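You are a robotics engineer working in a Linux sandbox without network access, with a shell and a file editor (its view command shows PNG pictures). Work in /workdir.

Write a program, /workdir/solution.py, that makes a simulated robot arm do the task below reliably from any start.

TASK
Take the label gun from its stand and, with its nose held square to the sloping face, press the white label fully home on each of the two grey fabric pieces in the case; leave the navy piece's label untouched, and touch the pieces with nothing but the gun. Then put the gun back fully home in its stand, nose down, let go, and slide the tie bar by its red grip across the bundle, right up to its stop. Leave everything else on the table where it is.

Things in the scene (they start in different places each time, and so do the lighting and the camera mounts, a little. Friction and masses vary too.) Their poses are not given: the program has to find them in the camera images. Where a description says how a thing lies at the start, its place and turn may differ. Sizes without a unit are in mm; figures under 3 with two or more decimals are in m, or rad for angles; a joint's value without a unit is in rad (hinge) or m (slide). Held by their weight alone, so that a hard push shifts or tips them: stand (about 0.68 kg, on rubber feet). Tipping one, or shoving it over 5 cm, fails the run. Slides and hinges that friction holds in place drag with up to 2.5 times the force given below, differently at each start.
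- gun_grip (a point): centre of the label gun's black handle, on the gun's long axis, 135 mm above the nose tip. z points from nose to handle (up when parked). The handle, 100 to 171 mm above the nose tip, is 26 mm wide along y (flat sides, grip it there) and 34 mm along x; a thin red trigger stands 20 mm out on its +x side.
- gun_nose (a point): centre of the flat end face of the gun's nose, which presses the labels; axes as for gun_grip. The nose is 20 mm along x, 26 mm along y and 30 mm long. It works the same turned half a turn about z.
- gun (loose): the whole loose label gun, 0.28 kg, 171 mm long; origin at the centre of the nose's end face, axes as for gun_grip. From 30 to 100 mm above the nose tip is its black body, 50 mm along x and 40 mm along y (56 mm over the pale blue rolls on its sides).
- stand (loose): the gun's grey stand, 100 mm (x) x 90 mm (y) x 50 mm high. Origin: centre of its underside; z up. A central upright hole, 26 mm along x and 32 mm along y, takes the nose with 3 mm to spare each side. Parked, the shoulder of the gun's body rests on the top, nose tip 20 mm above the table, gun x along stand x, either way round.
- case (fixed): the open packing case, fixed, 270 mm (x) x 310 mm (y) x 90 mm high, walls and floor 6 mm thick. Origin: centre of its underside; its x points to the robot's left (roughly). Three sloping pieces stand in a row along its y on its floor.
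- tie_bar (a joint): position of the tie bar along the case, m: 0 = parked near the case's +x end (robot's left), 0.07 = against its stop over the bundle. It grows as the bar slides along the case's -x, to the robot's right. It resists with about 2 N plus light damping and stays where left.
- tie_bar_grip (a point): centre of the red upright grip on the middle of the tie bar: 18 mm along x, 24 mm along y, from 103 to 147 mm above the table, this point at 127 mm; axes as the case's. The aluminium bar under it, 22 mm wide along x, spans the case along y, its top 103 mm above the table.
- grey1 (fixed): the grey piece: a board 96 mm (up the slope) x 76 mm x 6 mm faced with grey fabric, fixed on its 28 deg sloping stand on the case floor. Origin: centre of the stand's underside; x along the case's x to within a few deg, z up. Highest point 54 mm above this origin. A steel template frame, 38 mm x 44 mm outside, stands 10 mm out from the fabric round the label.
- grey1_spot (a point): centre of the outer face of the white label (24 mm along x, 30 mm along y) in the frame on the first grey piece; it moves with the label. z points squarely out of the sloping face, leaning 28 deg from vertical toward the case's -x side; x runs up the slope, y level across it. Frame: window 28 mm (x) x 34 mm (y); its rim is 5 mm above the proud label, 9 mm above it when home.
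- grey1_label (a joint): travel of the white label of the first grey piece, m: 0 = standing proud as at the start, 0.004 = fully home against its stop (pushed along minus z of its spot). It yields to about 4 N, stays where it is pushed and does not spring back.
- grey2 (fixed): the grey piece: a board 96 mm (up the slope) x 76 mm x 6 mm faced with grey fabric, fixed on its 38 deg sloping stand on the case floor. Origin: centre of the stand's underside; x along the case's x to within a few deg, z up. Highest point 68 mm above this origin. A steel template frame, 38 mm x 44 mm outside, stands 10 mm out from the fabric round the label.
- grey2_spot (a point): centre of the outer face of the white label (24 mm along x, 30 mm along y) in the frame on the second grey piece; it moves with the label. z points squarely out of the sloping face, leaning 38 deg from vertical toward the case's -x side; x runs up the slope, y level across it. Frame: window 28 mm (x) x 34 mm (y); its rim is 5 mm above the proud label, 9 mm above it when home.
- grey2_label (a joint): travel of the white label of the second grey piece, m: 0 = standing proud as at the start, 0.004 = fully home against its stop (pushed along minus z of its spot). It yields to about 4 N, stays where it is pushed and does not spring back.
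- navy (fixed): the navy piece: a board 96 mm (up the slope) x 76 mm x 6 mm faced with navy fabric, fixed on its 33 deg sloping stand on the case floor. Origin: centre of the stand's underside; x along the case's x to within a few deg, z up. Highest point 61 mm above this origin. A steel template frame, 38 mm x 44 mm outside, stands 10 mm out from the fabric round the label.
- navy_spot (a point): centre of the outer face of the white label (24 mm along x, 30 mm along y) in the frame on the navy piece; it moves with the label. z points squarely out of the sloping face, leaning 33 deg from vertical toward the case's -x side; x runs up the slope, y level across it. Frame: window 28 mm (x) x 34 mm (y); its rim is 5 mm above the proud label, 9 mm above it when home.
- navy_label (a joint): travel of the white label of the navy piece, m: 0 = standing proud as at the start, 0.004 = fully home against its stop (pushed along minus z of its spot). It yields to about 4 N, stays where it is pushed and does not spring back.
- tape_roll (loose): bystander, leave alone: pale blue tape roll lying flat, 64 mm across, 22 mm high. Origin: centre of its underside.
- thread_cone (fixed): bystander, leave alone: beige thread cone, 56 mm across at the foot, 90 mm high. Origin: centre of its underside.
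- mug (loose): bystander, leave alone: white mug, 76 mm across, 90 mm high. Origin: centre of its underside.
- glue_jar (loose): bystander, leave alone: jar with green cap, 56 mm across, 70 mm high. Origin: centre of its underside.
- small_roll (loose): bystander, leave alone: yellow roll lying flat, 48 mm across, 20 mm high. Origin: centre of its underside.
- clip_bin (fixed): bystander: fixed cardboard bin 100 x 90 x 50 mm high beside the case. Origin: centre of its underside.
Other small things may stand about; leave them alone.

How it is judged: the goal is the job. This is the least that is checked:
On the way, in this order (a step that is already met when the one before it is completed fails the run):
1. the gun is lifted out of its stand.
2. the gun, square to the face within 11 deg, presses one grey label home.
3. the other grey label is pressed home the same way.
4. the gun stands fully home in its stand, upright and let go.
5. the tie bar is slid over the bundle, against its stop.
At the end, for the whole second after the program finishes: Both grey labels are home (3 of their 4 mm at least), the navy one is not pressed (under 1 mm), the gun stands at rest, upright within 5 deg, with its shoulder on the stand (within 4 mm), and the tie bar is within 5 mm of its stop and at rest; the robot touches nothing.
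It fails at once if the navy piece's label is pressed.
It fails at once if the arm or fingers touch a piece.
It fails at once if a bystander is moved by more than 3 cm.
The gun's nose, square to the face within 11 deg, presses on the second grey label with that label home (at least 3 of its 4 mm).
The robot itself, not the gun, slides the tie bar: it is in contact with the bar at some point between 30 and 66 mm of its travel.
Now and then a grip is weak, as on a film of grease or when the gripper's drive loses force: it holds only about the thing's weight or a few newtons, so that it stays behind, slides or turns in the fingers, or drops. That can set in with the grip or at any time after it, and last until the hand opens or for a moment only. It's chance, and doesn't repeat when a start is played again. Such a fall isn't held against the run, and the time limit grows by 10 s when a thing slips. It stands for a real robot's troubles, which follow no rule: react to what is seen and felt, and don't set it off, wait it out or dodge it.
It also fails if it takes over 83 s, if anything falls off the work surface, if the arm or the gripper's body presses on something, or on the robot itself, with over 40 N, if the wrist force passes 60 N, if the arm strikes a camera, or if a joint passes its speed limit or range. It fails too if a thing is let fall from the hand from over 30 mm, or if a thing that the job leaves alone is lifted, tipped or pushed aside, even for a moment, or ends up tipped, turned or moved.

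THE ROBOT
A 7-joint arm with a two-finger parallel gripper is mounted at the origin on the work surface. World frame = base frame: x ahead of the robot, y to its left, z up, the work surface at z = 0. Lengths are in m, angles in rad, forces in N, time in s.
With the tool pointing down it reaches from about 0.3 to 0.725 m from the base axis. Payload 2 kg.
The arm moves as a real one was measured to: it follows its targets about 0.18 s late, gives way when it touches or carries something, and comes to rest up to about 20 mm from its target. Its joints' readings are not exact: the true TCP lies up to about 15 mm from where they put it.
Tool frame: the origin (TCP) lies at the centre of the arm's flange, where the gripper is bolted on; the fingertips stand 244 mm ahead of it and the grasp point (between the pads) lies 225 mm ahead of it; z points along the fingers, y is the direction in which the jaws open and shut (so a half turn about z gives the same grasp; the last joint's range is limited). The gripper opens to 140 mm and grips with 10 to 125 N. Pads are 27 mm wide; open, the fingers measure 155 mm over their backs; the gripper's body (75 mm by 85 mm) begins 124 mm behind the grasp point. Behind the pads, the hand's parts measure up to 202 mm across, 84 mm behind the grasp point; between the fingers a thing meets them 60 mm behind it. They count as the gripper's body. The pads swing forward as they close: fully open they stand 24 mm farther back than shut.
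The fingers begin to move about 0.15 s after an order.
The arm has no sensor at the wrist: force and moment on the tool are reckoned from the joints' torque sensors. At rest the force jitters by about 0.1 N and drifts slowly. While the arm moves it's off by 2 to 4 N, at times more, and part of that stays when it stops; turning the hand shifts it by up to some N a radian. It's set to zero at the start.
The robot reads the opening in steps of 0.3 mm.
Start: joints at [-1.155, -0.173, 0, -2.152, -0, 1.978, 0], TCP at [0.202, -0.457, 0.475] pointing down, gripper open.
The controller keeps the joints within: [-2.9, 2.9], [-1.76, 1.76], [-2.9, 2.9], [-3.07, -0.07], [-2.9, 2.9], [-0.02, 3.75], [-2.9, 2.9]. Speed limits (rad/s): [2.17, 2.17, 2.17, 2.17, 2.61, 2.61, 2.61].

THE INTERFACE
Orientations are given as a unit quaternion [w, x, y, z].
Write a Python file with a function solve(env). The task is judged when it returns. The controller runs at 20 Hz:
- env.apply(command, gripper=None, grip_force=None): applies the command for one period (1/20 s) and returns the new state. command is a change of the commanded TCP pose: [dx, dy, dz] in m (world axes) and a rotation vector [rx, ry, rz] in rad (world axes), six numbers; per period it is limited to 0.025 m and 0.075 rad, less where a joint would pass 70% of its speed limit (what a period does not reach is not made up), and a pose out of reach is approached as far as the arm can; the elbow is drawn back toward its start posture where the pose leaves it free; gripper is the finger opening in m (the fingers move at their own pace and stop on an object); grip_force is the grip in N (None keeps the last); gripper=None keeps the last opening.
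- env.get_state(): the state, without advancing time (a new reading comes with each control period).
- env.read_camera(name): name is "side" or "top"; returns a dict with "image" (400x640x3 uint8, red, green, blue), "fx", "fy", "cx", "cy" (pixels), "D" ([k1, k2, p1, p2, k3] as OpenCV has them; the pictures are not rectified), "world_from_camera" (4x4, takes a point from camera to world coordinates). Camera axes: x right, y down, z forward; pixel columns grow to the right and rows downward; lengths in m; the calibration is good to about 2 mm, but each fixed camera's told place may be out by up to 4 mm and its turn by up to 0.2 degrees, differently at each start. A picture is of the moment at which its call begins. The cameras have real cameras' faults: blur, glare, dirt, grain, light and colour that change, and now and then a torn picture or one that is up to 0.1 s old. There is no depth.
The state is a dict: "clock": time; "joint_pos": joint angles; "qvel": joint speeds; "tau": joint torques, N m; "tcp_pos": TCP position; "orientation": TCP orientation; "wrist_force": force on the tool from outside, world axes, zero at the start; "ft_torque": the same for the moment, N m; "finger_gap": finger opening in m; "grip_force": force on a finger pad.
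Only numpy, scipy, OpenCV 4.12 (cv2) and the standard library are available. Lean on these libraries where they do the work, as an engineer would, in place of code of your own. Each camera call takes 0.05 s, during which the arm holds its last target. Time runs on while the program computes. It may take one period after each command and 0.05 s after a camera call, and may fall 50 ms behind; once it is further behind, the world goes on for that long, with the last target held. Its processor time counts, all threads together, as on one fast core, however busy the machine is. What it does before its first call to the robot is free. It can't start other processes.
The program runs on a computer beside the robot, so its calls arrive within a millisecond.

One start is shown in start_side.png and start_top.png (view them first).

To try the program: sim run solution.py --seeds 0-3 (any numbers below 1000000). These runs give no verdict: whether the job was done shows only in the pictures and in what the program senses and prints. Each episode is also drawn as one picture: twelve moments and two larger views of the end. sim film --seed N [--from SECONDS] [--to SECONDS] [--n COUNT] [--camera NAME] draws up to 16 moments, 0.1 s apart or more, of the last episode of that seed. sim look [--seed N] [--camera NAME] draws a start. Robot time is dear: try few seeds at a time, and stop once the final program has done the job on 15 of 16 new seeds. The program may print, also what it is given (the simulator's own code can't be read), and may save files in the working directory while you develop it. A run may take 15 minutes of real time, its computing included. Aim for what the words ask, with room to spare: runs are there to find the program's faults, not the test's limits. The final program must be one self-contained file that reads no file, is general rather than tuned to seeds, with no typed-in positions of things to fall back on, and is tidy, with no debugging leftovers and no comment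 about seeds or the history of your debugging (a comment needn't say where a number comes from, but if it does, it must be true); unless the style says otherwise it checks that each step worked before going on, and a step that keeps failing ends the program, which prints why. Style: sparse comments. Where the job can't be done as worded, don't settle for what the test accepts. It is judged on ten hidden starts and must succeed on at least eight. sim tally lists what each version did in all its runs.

View /workdir/start_side.png

View /workdir/start_top.png

```bash
cd /workdir; ls -la; sim --help; sim run --help; sim look --help; sim film --help; nproc; python3 -c "import cv2,scipy,numpy;print(cv2.__version__,scipy.__version__,numpy.__version__)"; pip list 2>/dev/null
```

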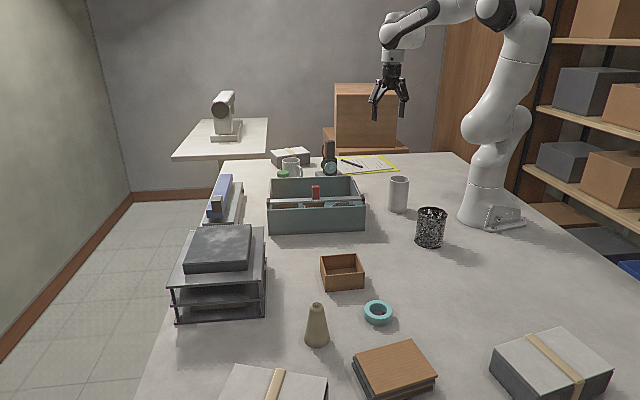

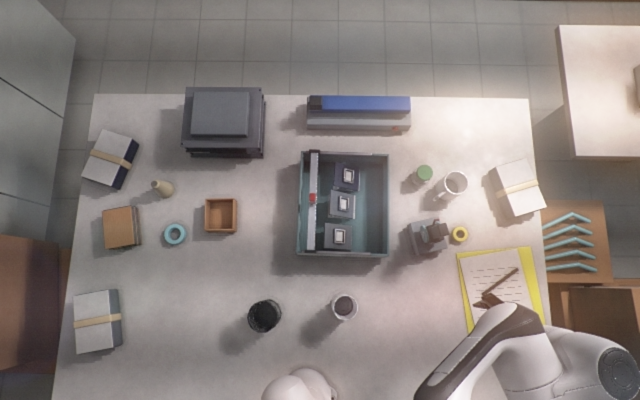

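```text
total 684
drwxr-xr-x  3 agent agent   4096 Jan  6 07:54 .
drwxr-xr-x 23 root  root    4096 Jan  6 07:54 ..
drwxr-xr-x  2 agent agent   4096 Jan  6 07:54 pics
-rw-r--r--  1 agent agent 395826 Jan  1  1970 start_side.png
-rw-r--r--  1 agent agent 288575 Jan  1  1970 start_top.png
usage: sim [-h] {run,look,film,tally} ...

positional arguments:
  {run,look,film,tally}

options:
  -h, --help            show this help message and exit
usage: sim run [-h] [--seeds SEEDS] [--film] program

positional arguments:
  program

options:
  -h, --help     show this help message and exit
  --seeds SEEDS
  --film
usage: sim look [-h] [--seed SEED] [--camera CAMERA]

options:
  -h, --help       show this help message and exit
  --seed SEED
  --camera CAMERA
usage: sim film [-h] [--seed SEED] [--from START] [--to STOP] [--n N]
                [--camera CAMERA]

options:
  -h, --help       show this help message and exit
  --seed SEED
  --from START
  --to STOP
  --n N
  --camera CAMERA
4
4.12.0 1.16.1 2.3.5
```

```bash
cd /workdir; cat > z.py <<'E'
import cv2,numpy as np
t=cv2.imread('start_top.png');s=cv2.imread('start_side.png')
a=cv2.resize(t[135:275,285:485],None,fx=6,fy=6,interpolation=cv2.INTER_CUBIC)
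b=cv2.resize(s[125:245,220:420],None,fx=6,fy=6,interpolation=cv2.INTER_CUBIC)
cv2.imwrite('z.png',np.vstack([a,b]))
E
python3 z.py; sim look --seed 1; sim look --seed 2 --camera top; ls pics; sim tally
```

View /workdir/z.png

```text
picture: /workdir/pics/look_1.png
picture: /workdir/pics/look_2.png
look_1.png
look_2.png
no runs yet
```

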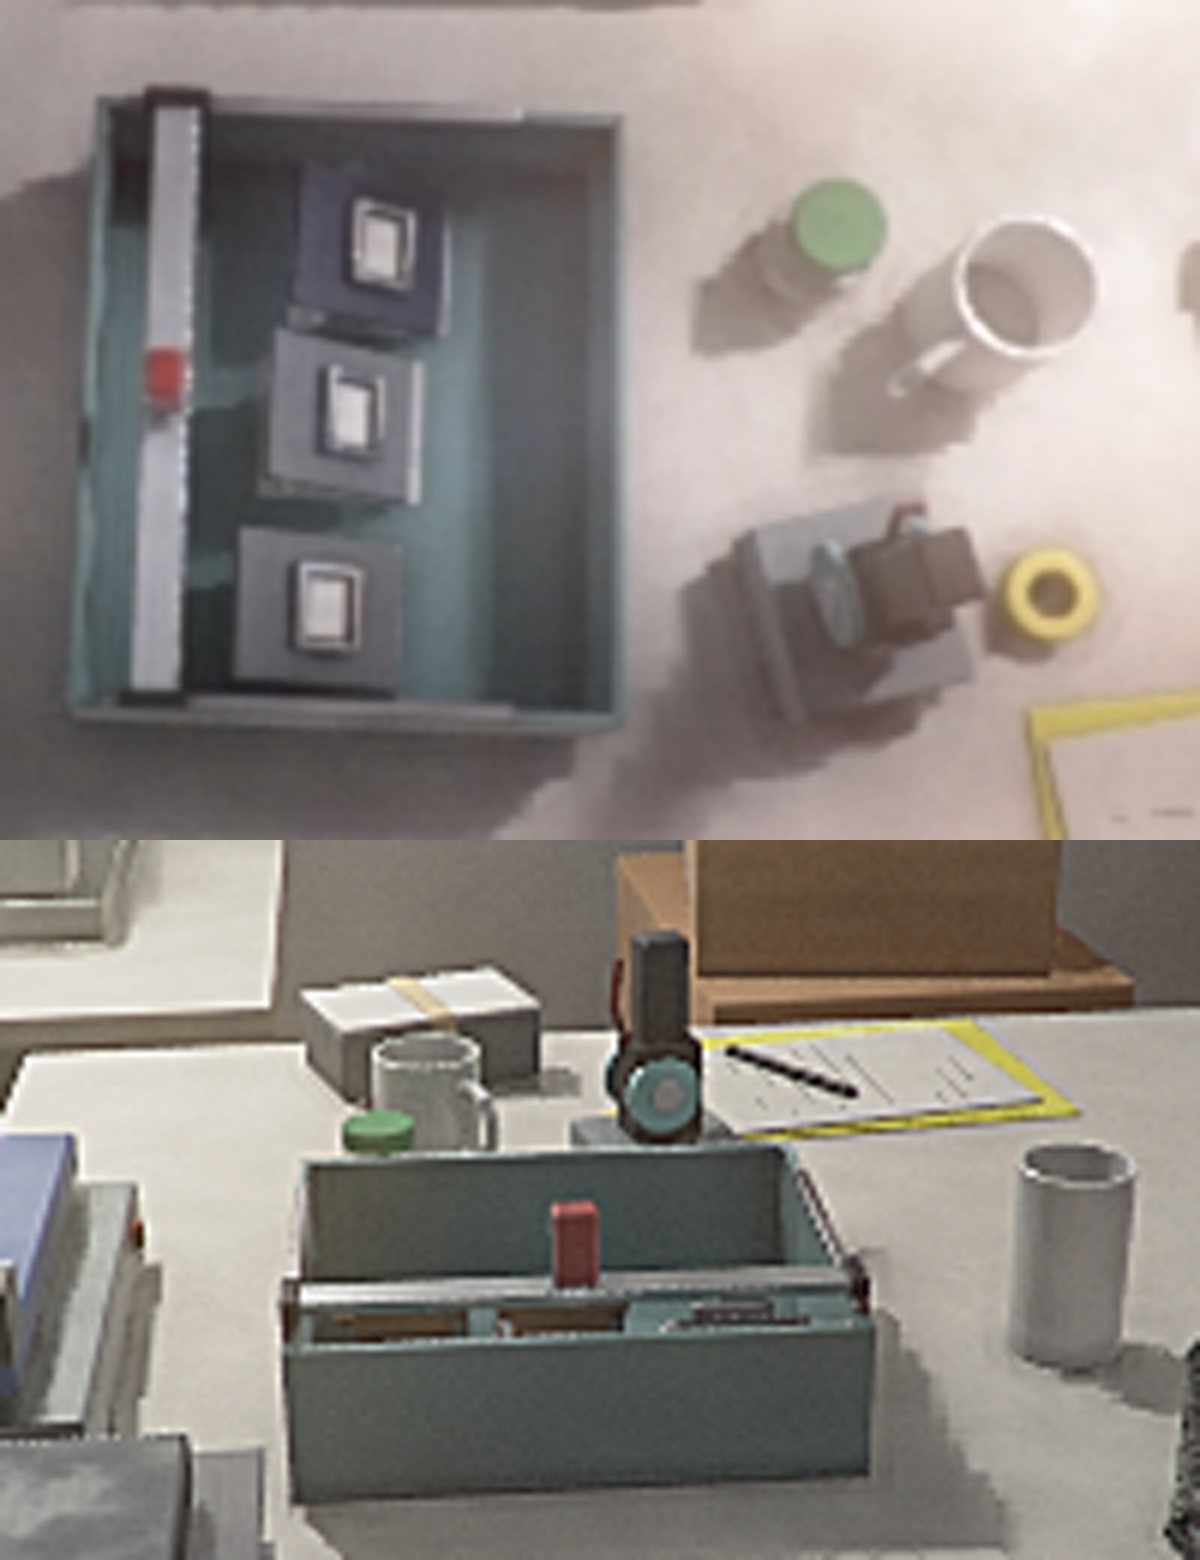

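```bash
cd /workdir; mkdir -p data; cat > grab.py <<'E'
import numpy as np, pickle, time, os
def solve(env):
    d={'state':env.get_state(),'top':[],'side':[]}
    for i in range(6):
        for c in ('top','side'):
            d[c].append(env.read_camera(c))
    n=len([f for f in os.listdir('data') if f.startswith('s')])
    tag=int(time.time()*1000)
    pickle.dump(d,open(f'data/s{tag}.pkl','wb'))
    print(tag)
    np.set_printoptions(precision=4,suppress=True)
    for c in ('top','side'):
        print({k:v for k,v in d[c][0].items() if k!='image'})
    print(env.get_state())
E
time sim run grab.py --seeds 0-3; ls data pics
```

View /workdir/pics/look_1.png

```text
seed 0: ran (1.9 s)
  peaks (forces smoothed over 0.04 s; joint_speed as a share of its limit): {'wrist_N': 0.04, 'joint_speed': 0.0}
  printed:
    1799222190591
    {'fx': 392.58, 'fy': 392.03, 'cx': 317.79, 'cy': 199.69, 'D': array([-0.0553,  0.0612, -0.0003,  0.0012, -0.0208]), 'world_from_camera': array([[-0.0238, -0.977 ,  0.2118,  0.3064],
           [-0.9997,  0.0237, -0.003 , -0.0194],
           [-0.0021, -0.2118, -0.9773,  1.2312],
           [ 0.    ,  0.    ,  0.    ,  1.    ]])}
    {'fx': 366.18, 'fy': 366.23, 'cx': 321.49, 'cy': 195.12, 'D': array([-0.033 ,  0.0374,  0.0003, -0.0001, -0.013 ]), 'world_from_camera': array([[-0.9934,  0.0288, -0.1107,  0.6793],
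           [ 0.1131,  0.3938, -0.9122,  1.0243],
           [ 0.0173, -0.9187, -0.3945,  0.565 ],
           [ 0.    ,  0.    ,  0.    ,  1.    ]])}
    {'clock': 0.6, 'joint_pos': array([-1.155 , -0.1737, -0.    , -2.1554, -0.    ,  1.9784, -0.    ]), 'qvel': array([-0.0009, -0.0018, -0.0014,  0.0006,  0.0017,  0.0003,  0.0009]), 'tau': array([  0.1541, -25.892 ,  -0.0532,  24.3484,   0.7119,   2.6388,
            -0.0127]), 'tcp_pos': array([ 0.2017, -0.4567,  0.4735]), 'orientation': array([-0.0009,  0.8378, -0.5459, -0.0014]), 'wrist_force': array([-0.1001, -0.4753, -0.1325]), 'ft_torque': array([-0.0739,  0.0235, -0.0209]), 'grip_force': 0.0, 'finger_gap': 0.14005800000000002}
seed 1: ran (1.9 s)
  peaks (forces smoothed over 0.04 s; joint_speed as a share of its limit): {'wrist_N': 0.04, 'joint_speed': 0.0}
  printed:
    1799222189757
    {'fx': 392.58, 'fy': 392.03, 'cx': 317.79, 'cy': 199.69, 'D': array([-0.0553,  0.0612, -0.0003,  0.0012, -0.0208]), 'world_from_camera': array([[-0.0398, -0.9748,  0.2193,  0.2914],
           [-0.9992,  0.0407, -0.0006, -0.0096],
           [-0.0084, -0.2192, -0.9756,  1.2539],
           [ 0.    ,  0.    ,  0.    ,  1.    ]])}
    {'fx': 366.18, 'fy': 366.23, 'cx': 321.49, 'cy': 195.12, 'D': array([-0.033 ,  0.0374,  0.0003, -0.0001, -0.013 ]), 'world_from_camera': array([[-0.9908,  0.0733, -0.1136,  0.6788],
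           [ 0.1335,  0.3977, -0.9078,  1.0389],
           [-0.0214, -0.9146, -0.4038,  0.5792],
           [ 0.    ,  0.    ,  0.    ,  1.    ]])}
    {'clock': 0.6, 'joint_pos': array([-1.155 , -0.1737, -0.    , -2.1554,  0.    ,  1.9784, -0.    ]), 'qvel': array([ 0.0025,  0.0003,  0.0011, -0.0037, -0.0006,  0.0002,  0.0018]), 'tau': array([  0.0401, -25.8326,  -0.1689,  24.4574,   0.6646,   2.7262,
             0.0115]), 'tcp_pos': array([ 0.2017, -0.4567,  0.4735]), 'orientation': array([-0.0009,  0.8378, -0.5459, -0.0014]), 'wrist_force': array([-0.0831, -0.0073, -0.0226]), 'ft_torque': array([ 0.0052, -0.0008, -0.0094]), 'grip_force': 0.0, 'finger_gap': 0.14005800000000002}
seed 2: ran (1.9 s)
  peaks (forces smoothed over 0.04 s; joint_speed as a share of its limit): {'wrist_N': 0.04, 'joint_speed': 0.0}
  printed:
    1799222189135
    {'fx': 392.58, 'fy': 392.03, 'cx': 317.79, 'cy': 199.69, 'D': array([-0.0553,  0.0612, -0.0003,  0.0012, -0.0208]), 'world_from_camera': array([[-0.1026, -0.9714,  0.2141,  0.3011],
           [-0.9947,  0.0995, -0.025 ,  0.0083],
           [ 0.003 , -0.2155, -0.9765,  1.2569],
           [ 0.    ,  0.    ,  0.    ,  1.    ]])}
    {'fx': 366.18, 'fy': 366.23, 'cx': 321.49, 'cy': 195.12, 'D': array([-0.033 ,  0.0374,  0.0003, -0.0001, -0.013 ]), 'world_from_camera': array([[-0.9949,  0.0375, -0.0939,  0.6745],
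           [ 0.101 ,  0.4137, -0.9048,  1.0416],
           [ 0.0049, -0.9096, -0.4154,  0.6006],
           [ 0.    ,  0.    ,  0.    ,  1.    ]])}
    {'clock': 0.6, 'joint_pos': array([-1.155 , -0.1737,  0.    , -2.1554, -0.    ,  1.9784, -0.    ]), 'qvel': array([ 0.0016, -0.0021, -0.0002,  0.0012, -0.0007,  0.003 , -0.0025]), 'tau': array([ -0.0257, -25.8715,  -0.2347,  24.3949,   0.6628,   2.6947,
             0.0204]), 'tcp_pos': array([ 0.2017, -0.4567,  0.4735]), 'orientation': array([-0.0009,  0.8378, -0.5459, -0.0014]), 'wrist_force': array([ 0.1313, -0.1914, -0.1159]), 'ft_torque': array([ 0.0023, -0.0033,  0.015 ]), 'grip_force': 0.0, 'finger_gap': 0.14005800000000002}
seed 3: ran (1.9 s)
  peaks (forces smoothed over 0.04 s; joint_speed as a share of its limit): {'wrist_N': 0.04, 'joint_speed': 0.0}
  printed:
    1799222190540
    {'fx': 392.58, 'fy': 392.03, 'cx': 317.79, 'cy': 199.69, 'D': array([-0.0553,  0.0612, -0.0003,  0.0012, -0.0208]), 'world_from_camera': array([[ 0.023 , -0.9824,  0.1852,  0.3143],
           [-0.9997, -0.0212,  0.0112, -0.0086],
           [-0.0071, -0.1854, -0.9826,  1.2583],
           [ 0.    ,  0.    ,  0.    ,  1.    ]])}
    {'fx': 366.18, 'fy': 366.23, 'cx': 321.49, 'cy': 195.12, 'D': array([-0.033 ,  0.0374,  0.0003, -0.0001, -0.013 ]), 'world_from_camera': array([[-0.9937,  0.0341, -0.1064,  0.6589],
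           [ 0.1115,  0.372 , -0.9215,  1.0463],
           [ 0.0082, -0.9276, -0.3735,  0.5648],
           [ 0.    ,  0.    ,  0.    ,  1.    ]])}
    {'clock': 0.6, 'joint_pos': array([-1.155 , -0.1737,  0.    , -2.1554, -0.    ,  1.9784, -0.    ]), 'qvel': array([-0.0001, -0.0002,  0.0021,  0.0003, -0.0023,  0.0021, -0.0016]), 'tau': array([  0.1196, -25.7352,  -0.1092,  24.2966,   0.6781,   2.6823,
             0.0011]), 'tcp_pos': array([ 0.2017, -0.4567,  0.4735]), 'orientation': array([-0.0009,  0.8378, -0.5459, -0.0014]), 'wrist_force': array([-0.1404, -0.12  ,  0.1397]), 'ft_torque': array([-0.0159, -0.0001, -0.0082]), 'grip_force': 0.0, 'finger_gap': 0.14005800000000002}
4 run
data:
s1799222189135.pkl
s1799222189757.pkl
s1799222190540.pkl
s1799222190591.pkl

pics:
look_1.png
look_2.png

real	0m9.933s
user	0m0.029s
sys	0m0.005s
```

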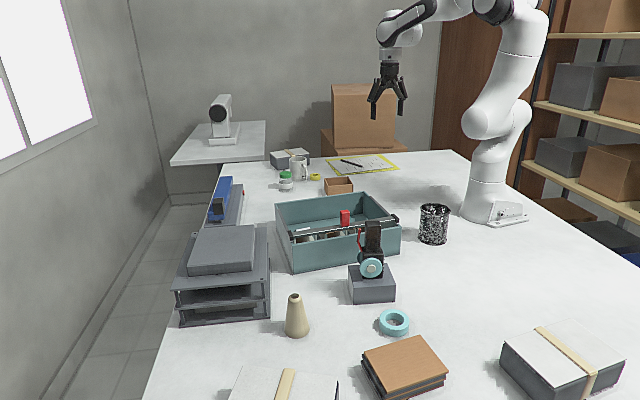

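```bash
cd /workdir; mv data/s1799222190591.pkl data/0.pkl; mv data/s1799222189757.pkl data/1.pkl; mv data/s1799222189135.pkl data/2.pkl; mv data/s1799222190540.pkl data/3.pkl
sim run grab.py --seeds 4-27 > g.log; python3 - <<'E'
import re,os
t=open('g.log').read()
for s,tag in re.findall(r'seed (\d+): ran.*?printed:\s+(\d+)',t,re.S): os.rename(f'data/s{tag}.pkl',f'data/{s}.pkl')
E
ls data
cat > z.py <<'E'
import cv2,numpy as np,pickle
for c,sl in (('top',(slice(110,310),slice(150,500))),('side',(slice(110,330),slice(150,500)))):
  for k in range(2):
    ims=[]
    for s in range(k*12,k*12+12):
        d=pickle.load(open(f'data/{s}.pkl','rb'))
        im=np.median([f['image'] for f in d[c]],0).astype(np.uint8)[sl][:,:,::-1]
        im=cv2.resize(im,None,fx=1.8,fy=1.8,interpolation=cv2.INTER_CUBIC)
        cv2.putText(im,str(s),(5,20),0,.7,(0,0,255),2);ims.append(im)
    cv2.imwrite(f'm_{c}{k}.png',np.vstack([np.hstack(ims[i:i+3]) for i in range(0,12,3)]))
E
python3 z.py
```

View /workdir/m_top0.png

View /workdir/m_side0.png

View /workdir/m_top1.png

```text
0.pkl
1.pkl
10.pkl
11.pkl
12.pkl
13.pkl
14.pkl
15.pkl
16.pkl
17.pkl
18.pkl
19.pkl
2.pkl
20.pkl
21.pkl
22.pkl
23.pkl
24.pkl
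25.pkl
26.pkl
27.pkl
3.pkl
4.pkl
5.pkl
6.pkl
7.pkl
8.pkl
9.pkl
```

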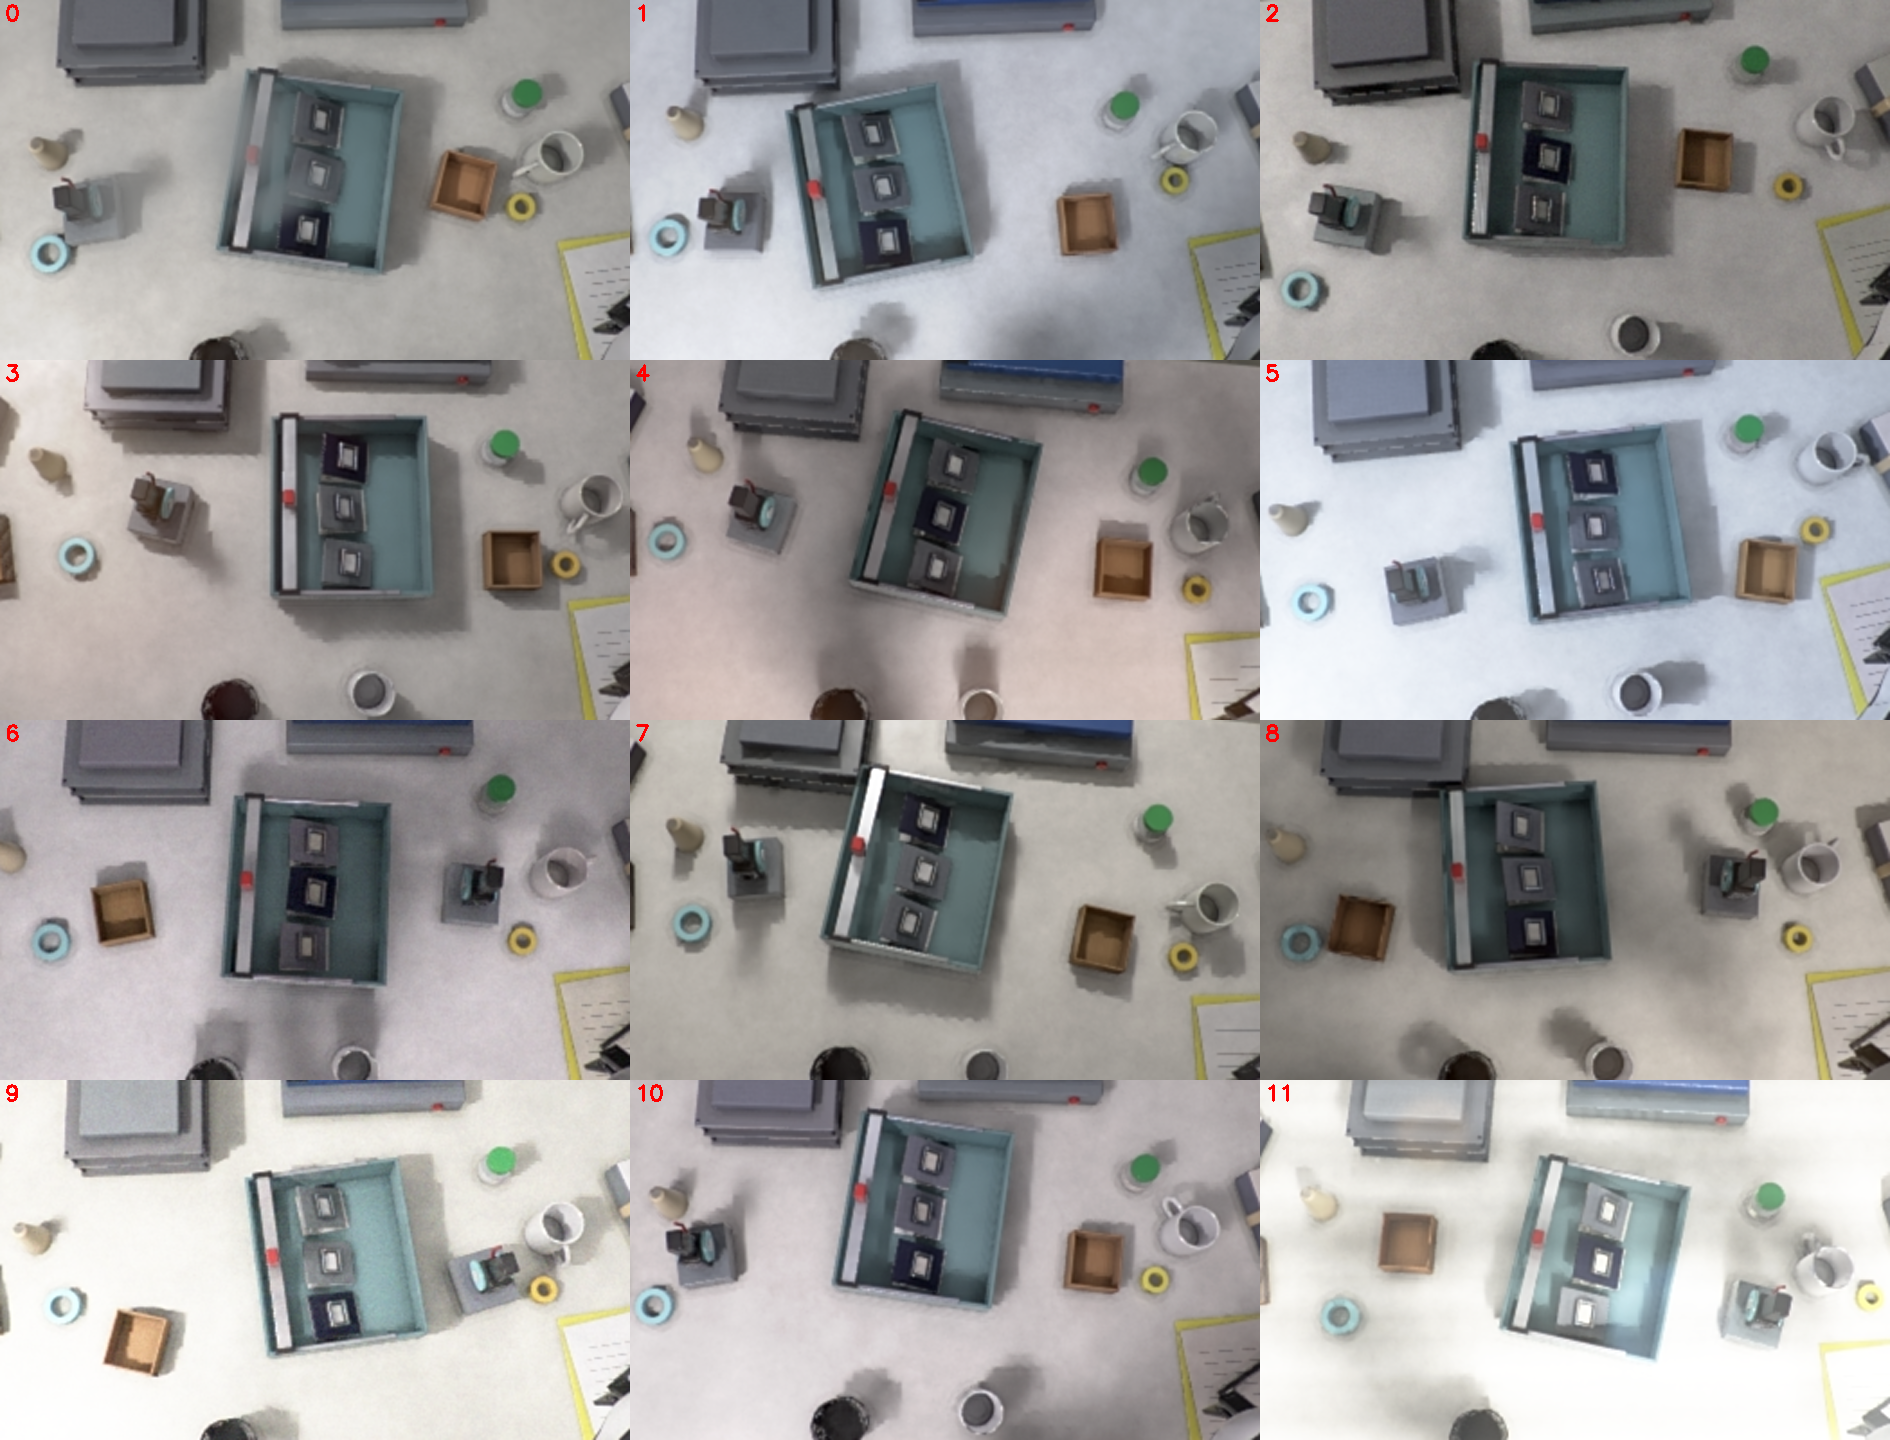

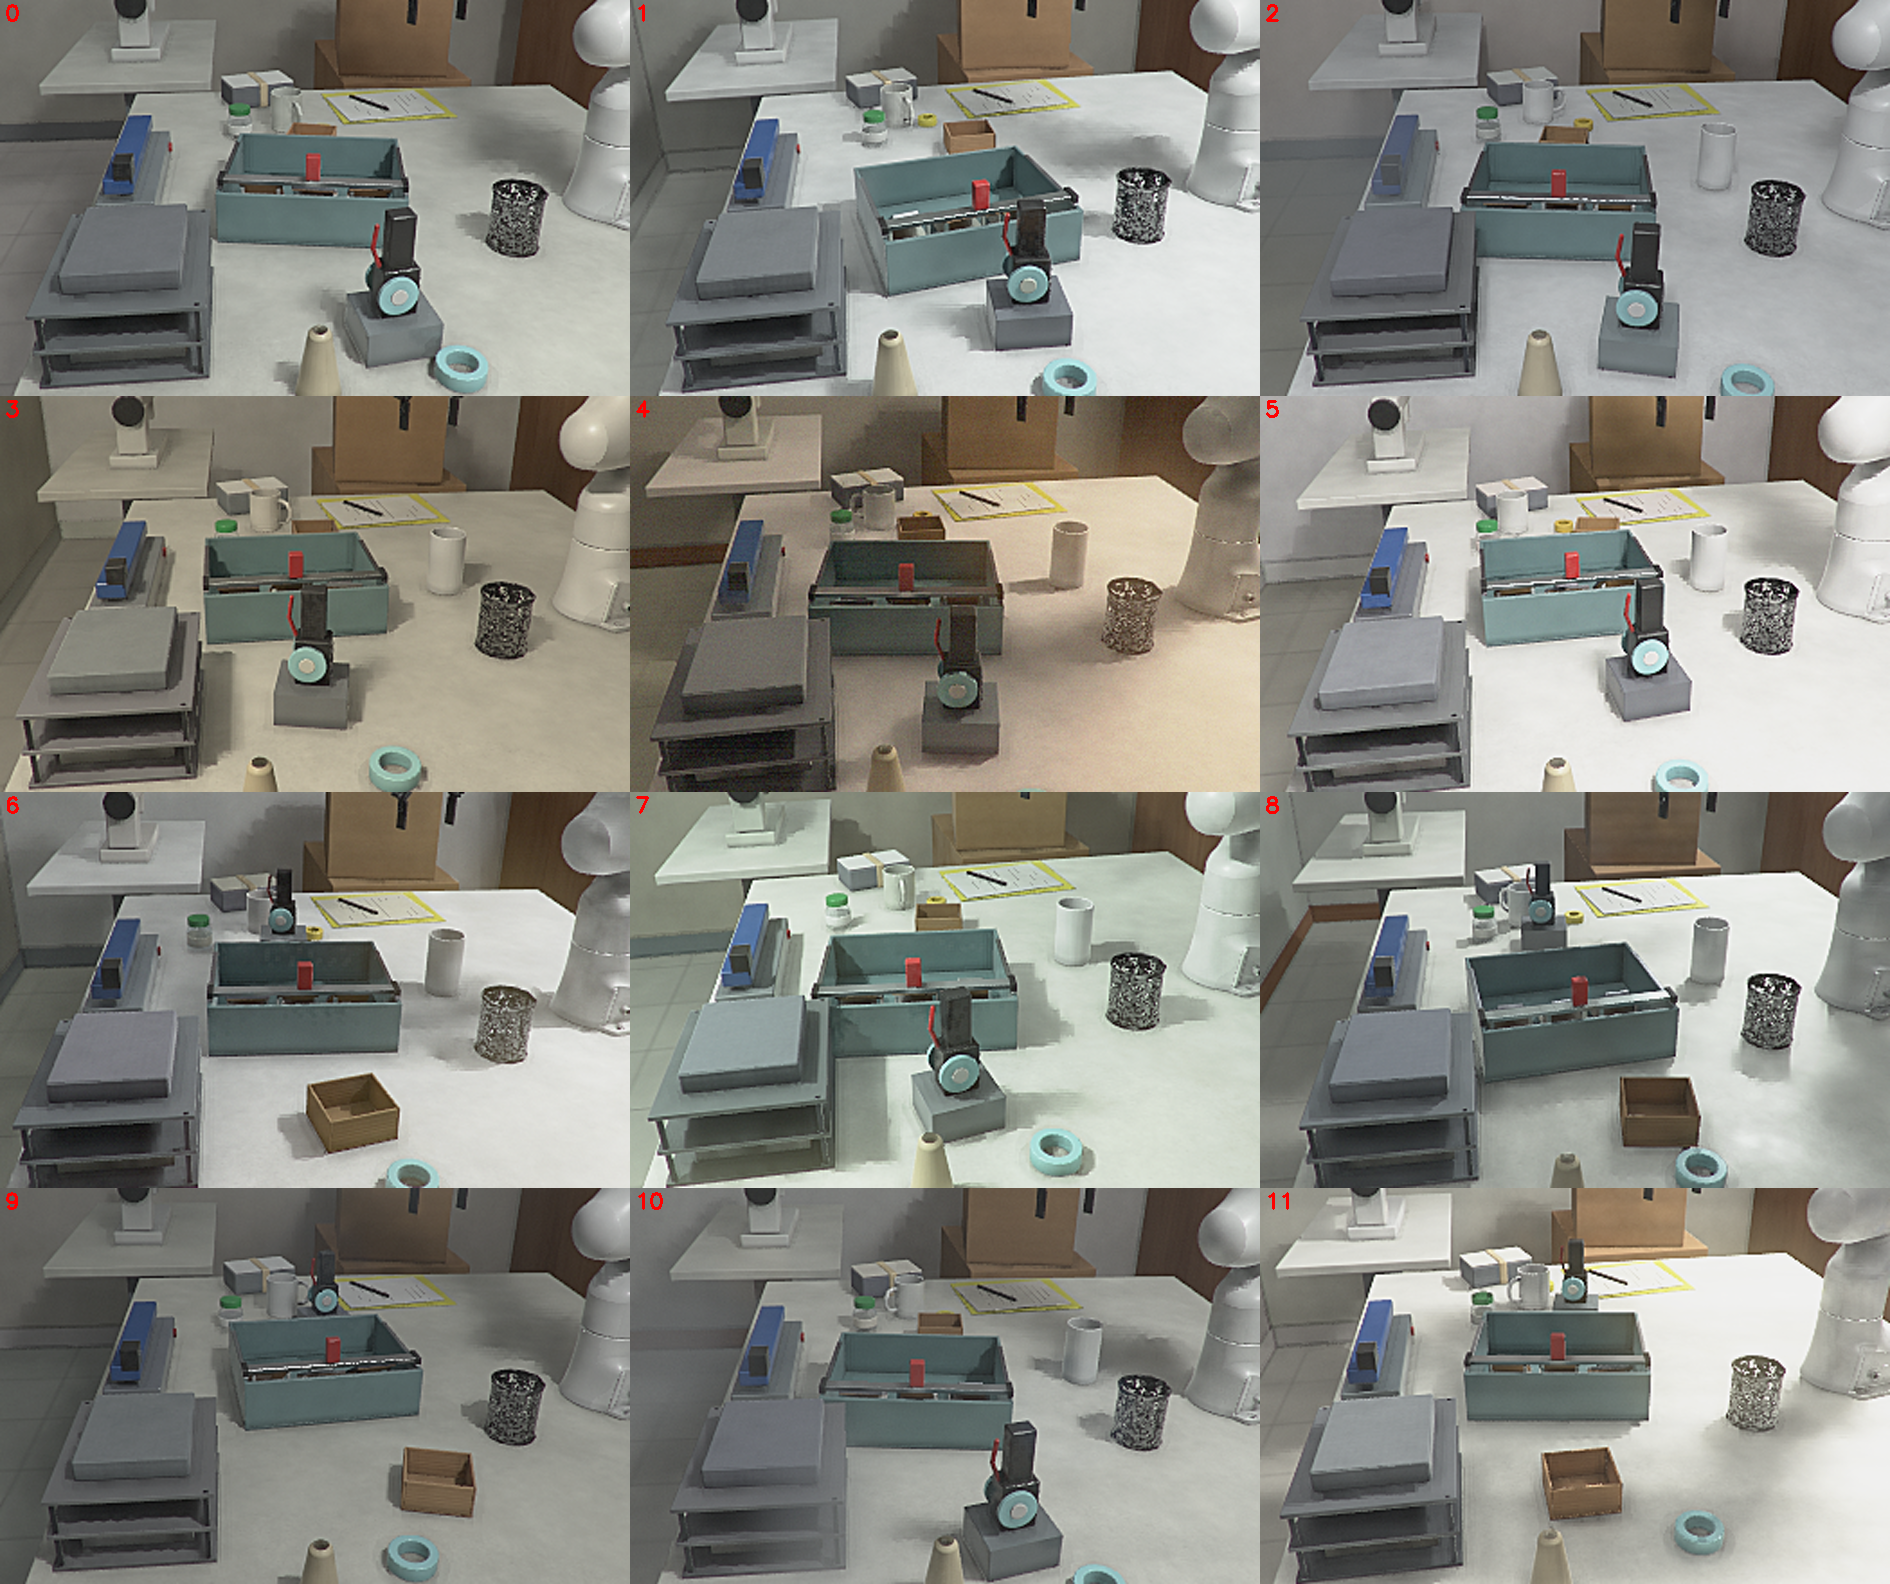

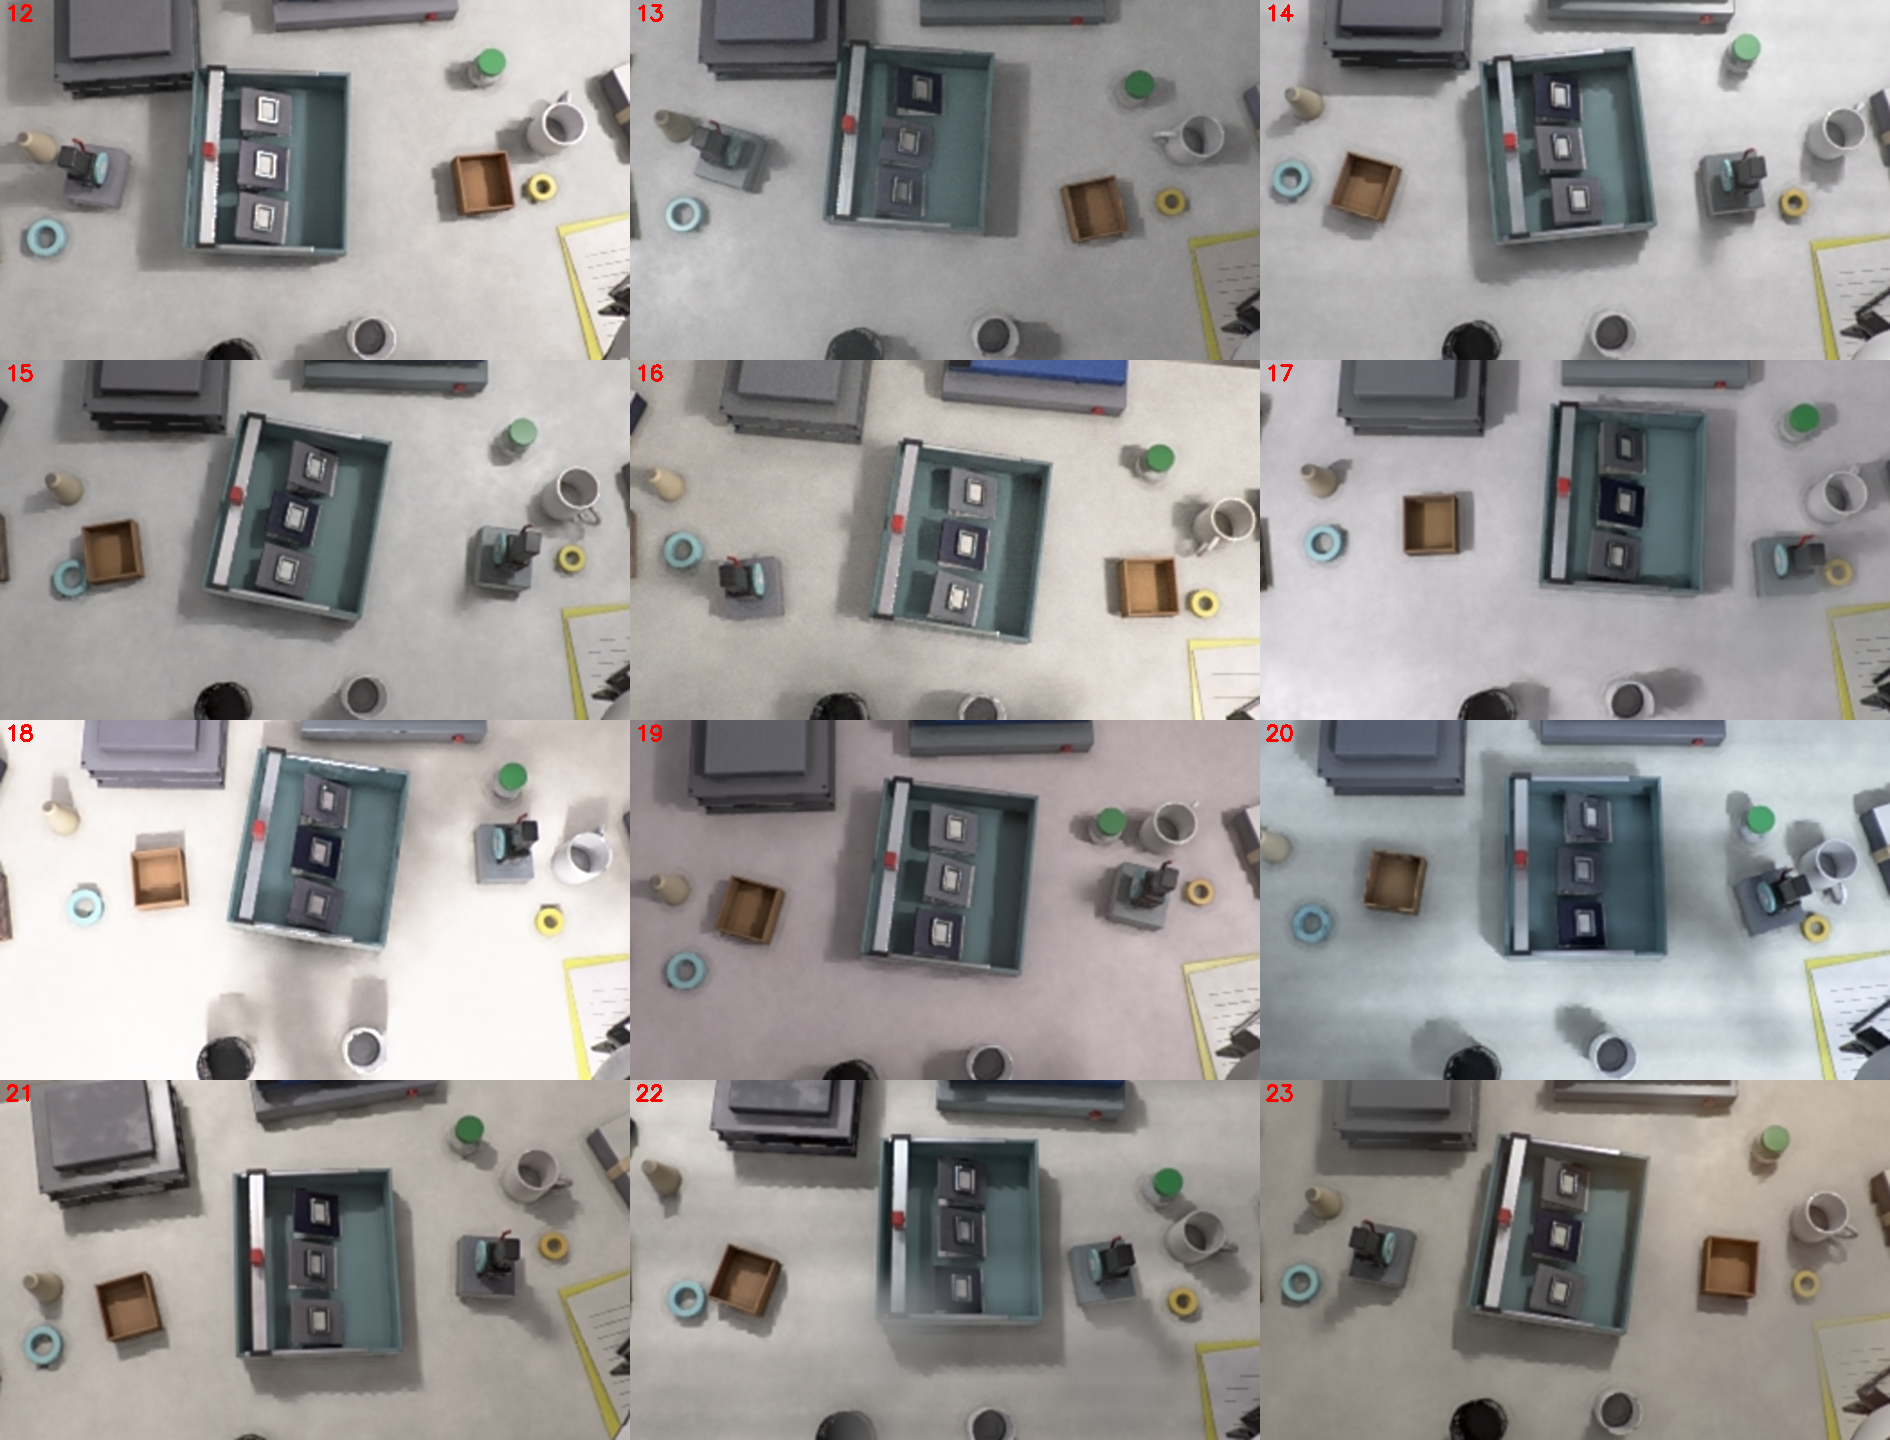

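```bash
cd /workdir; cat > z.py <<'E'
import cv2,numpy as np,pickle
def g(s,c,cx,cy,r,k):
    d=pickle.load(open(f'data/{s}.pkl','rb'))
    im=np.mean([f['image'] for f in d[c]],0).astype(np.uint8)[:,:,::-1]
    cx=int(cx/1.8+150);cy=int(cy/1.8+110)
    return cv2.resize(im[cy-r:cy+r,cx-r:cx+r],(k,k),interpolation=cv2.INTER_CUBIC)
a=[g(10,'side',385,305,48,600),g(7,'side',330,270,48,600),g(3,'side',312,260,48,600)]
b=[g(10,'top',70,170,30,600),g(7,'top',120,145,30,600),g(9,'top',490,195,30,600)]
c=[g(12,'top',265,160,55,900),g(9,'top',335,180,60,900)]
cv2.imwrite('z.png',np.vstack([np.hstack(a),np.hstack(b),np.hstack(c)]))
E
python3 z.py
```

View /workdir/z.png

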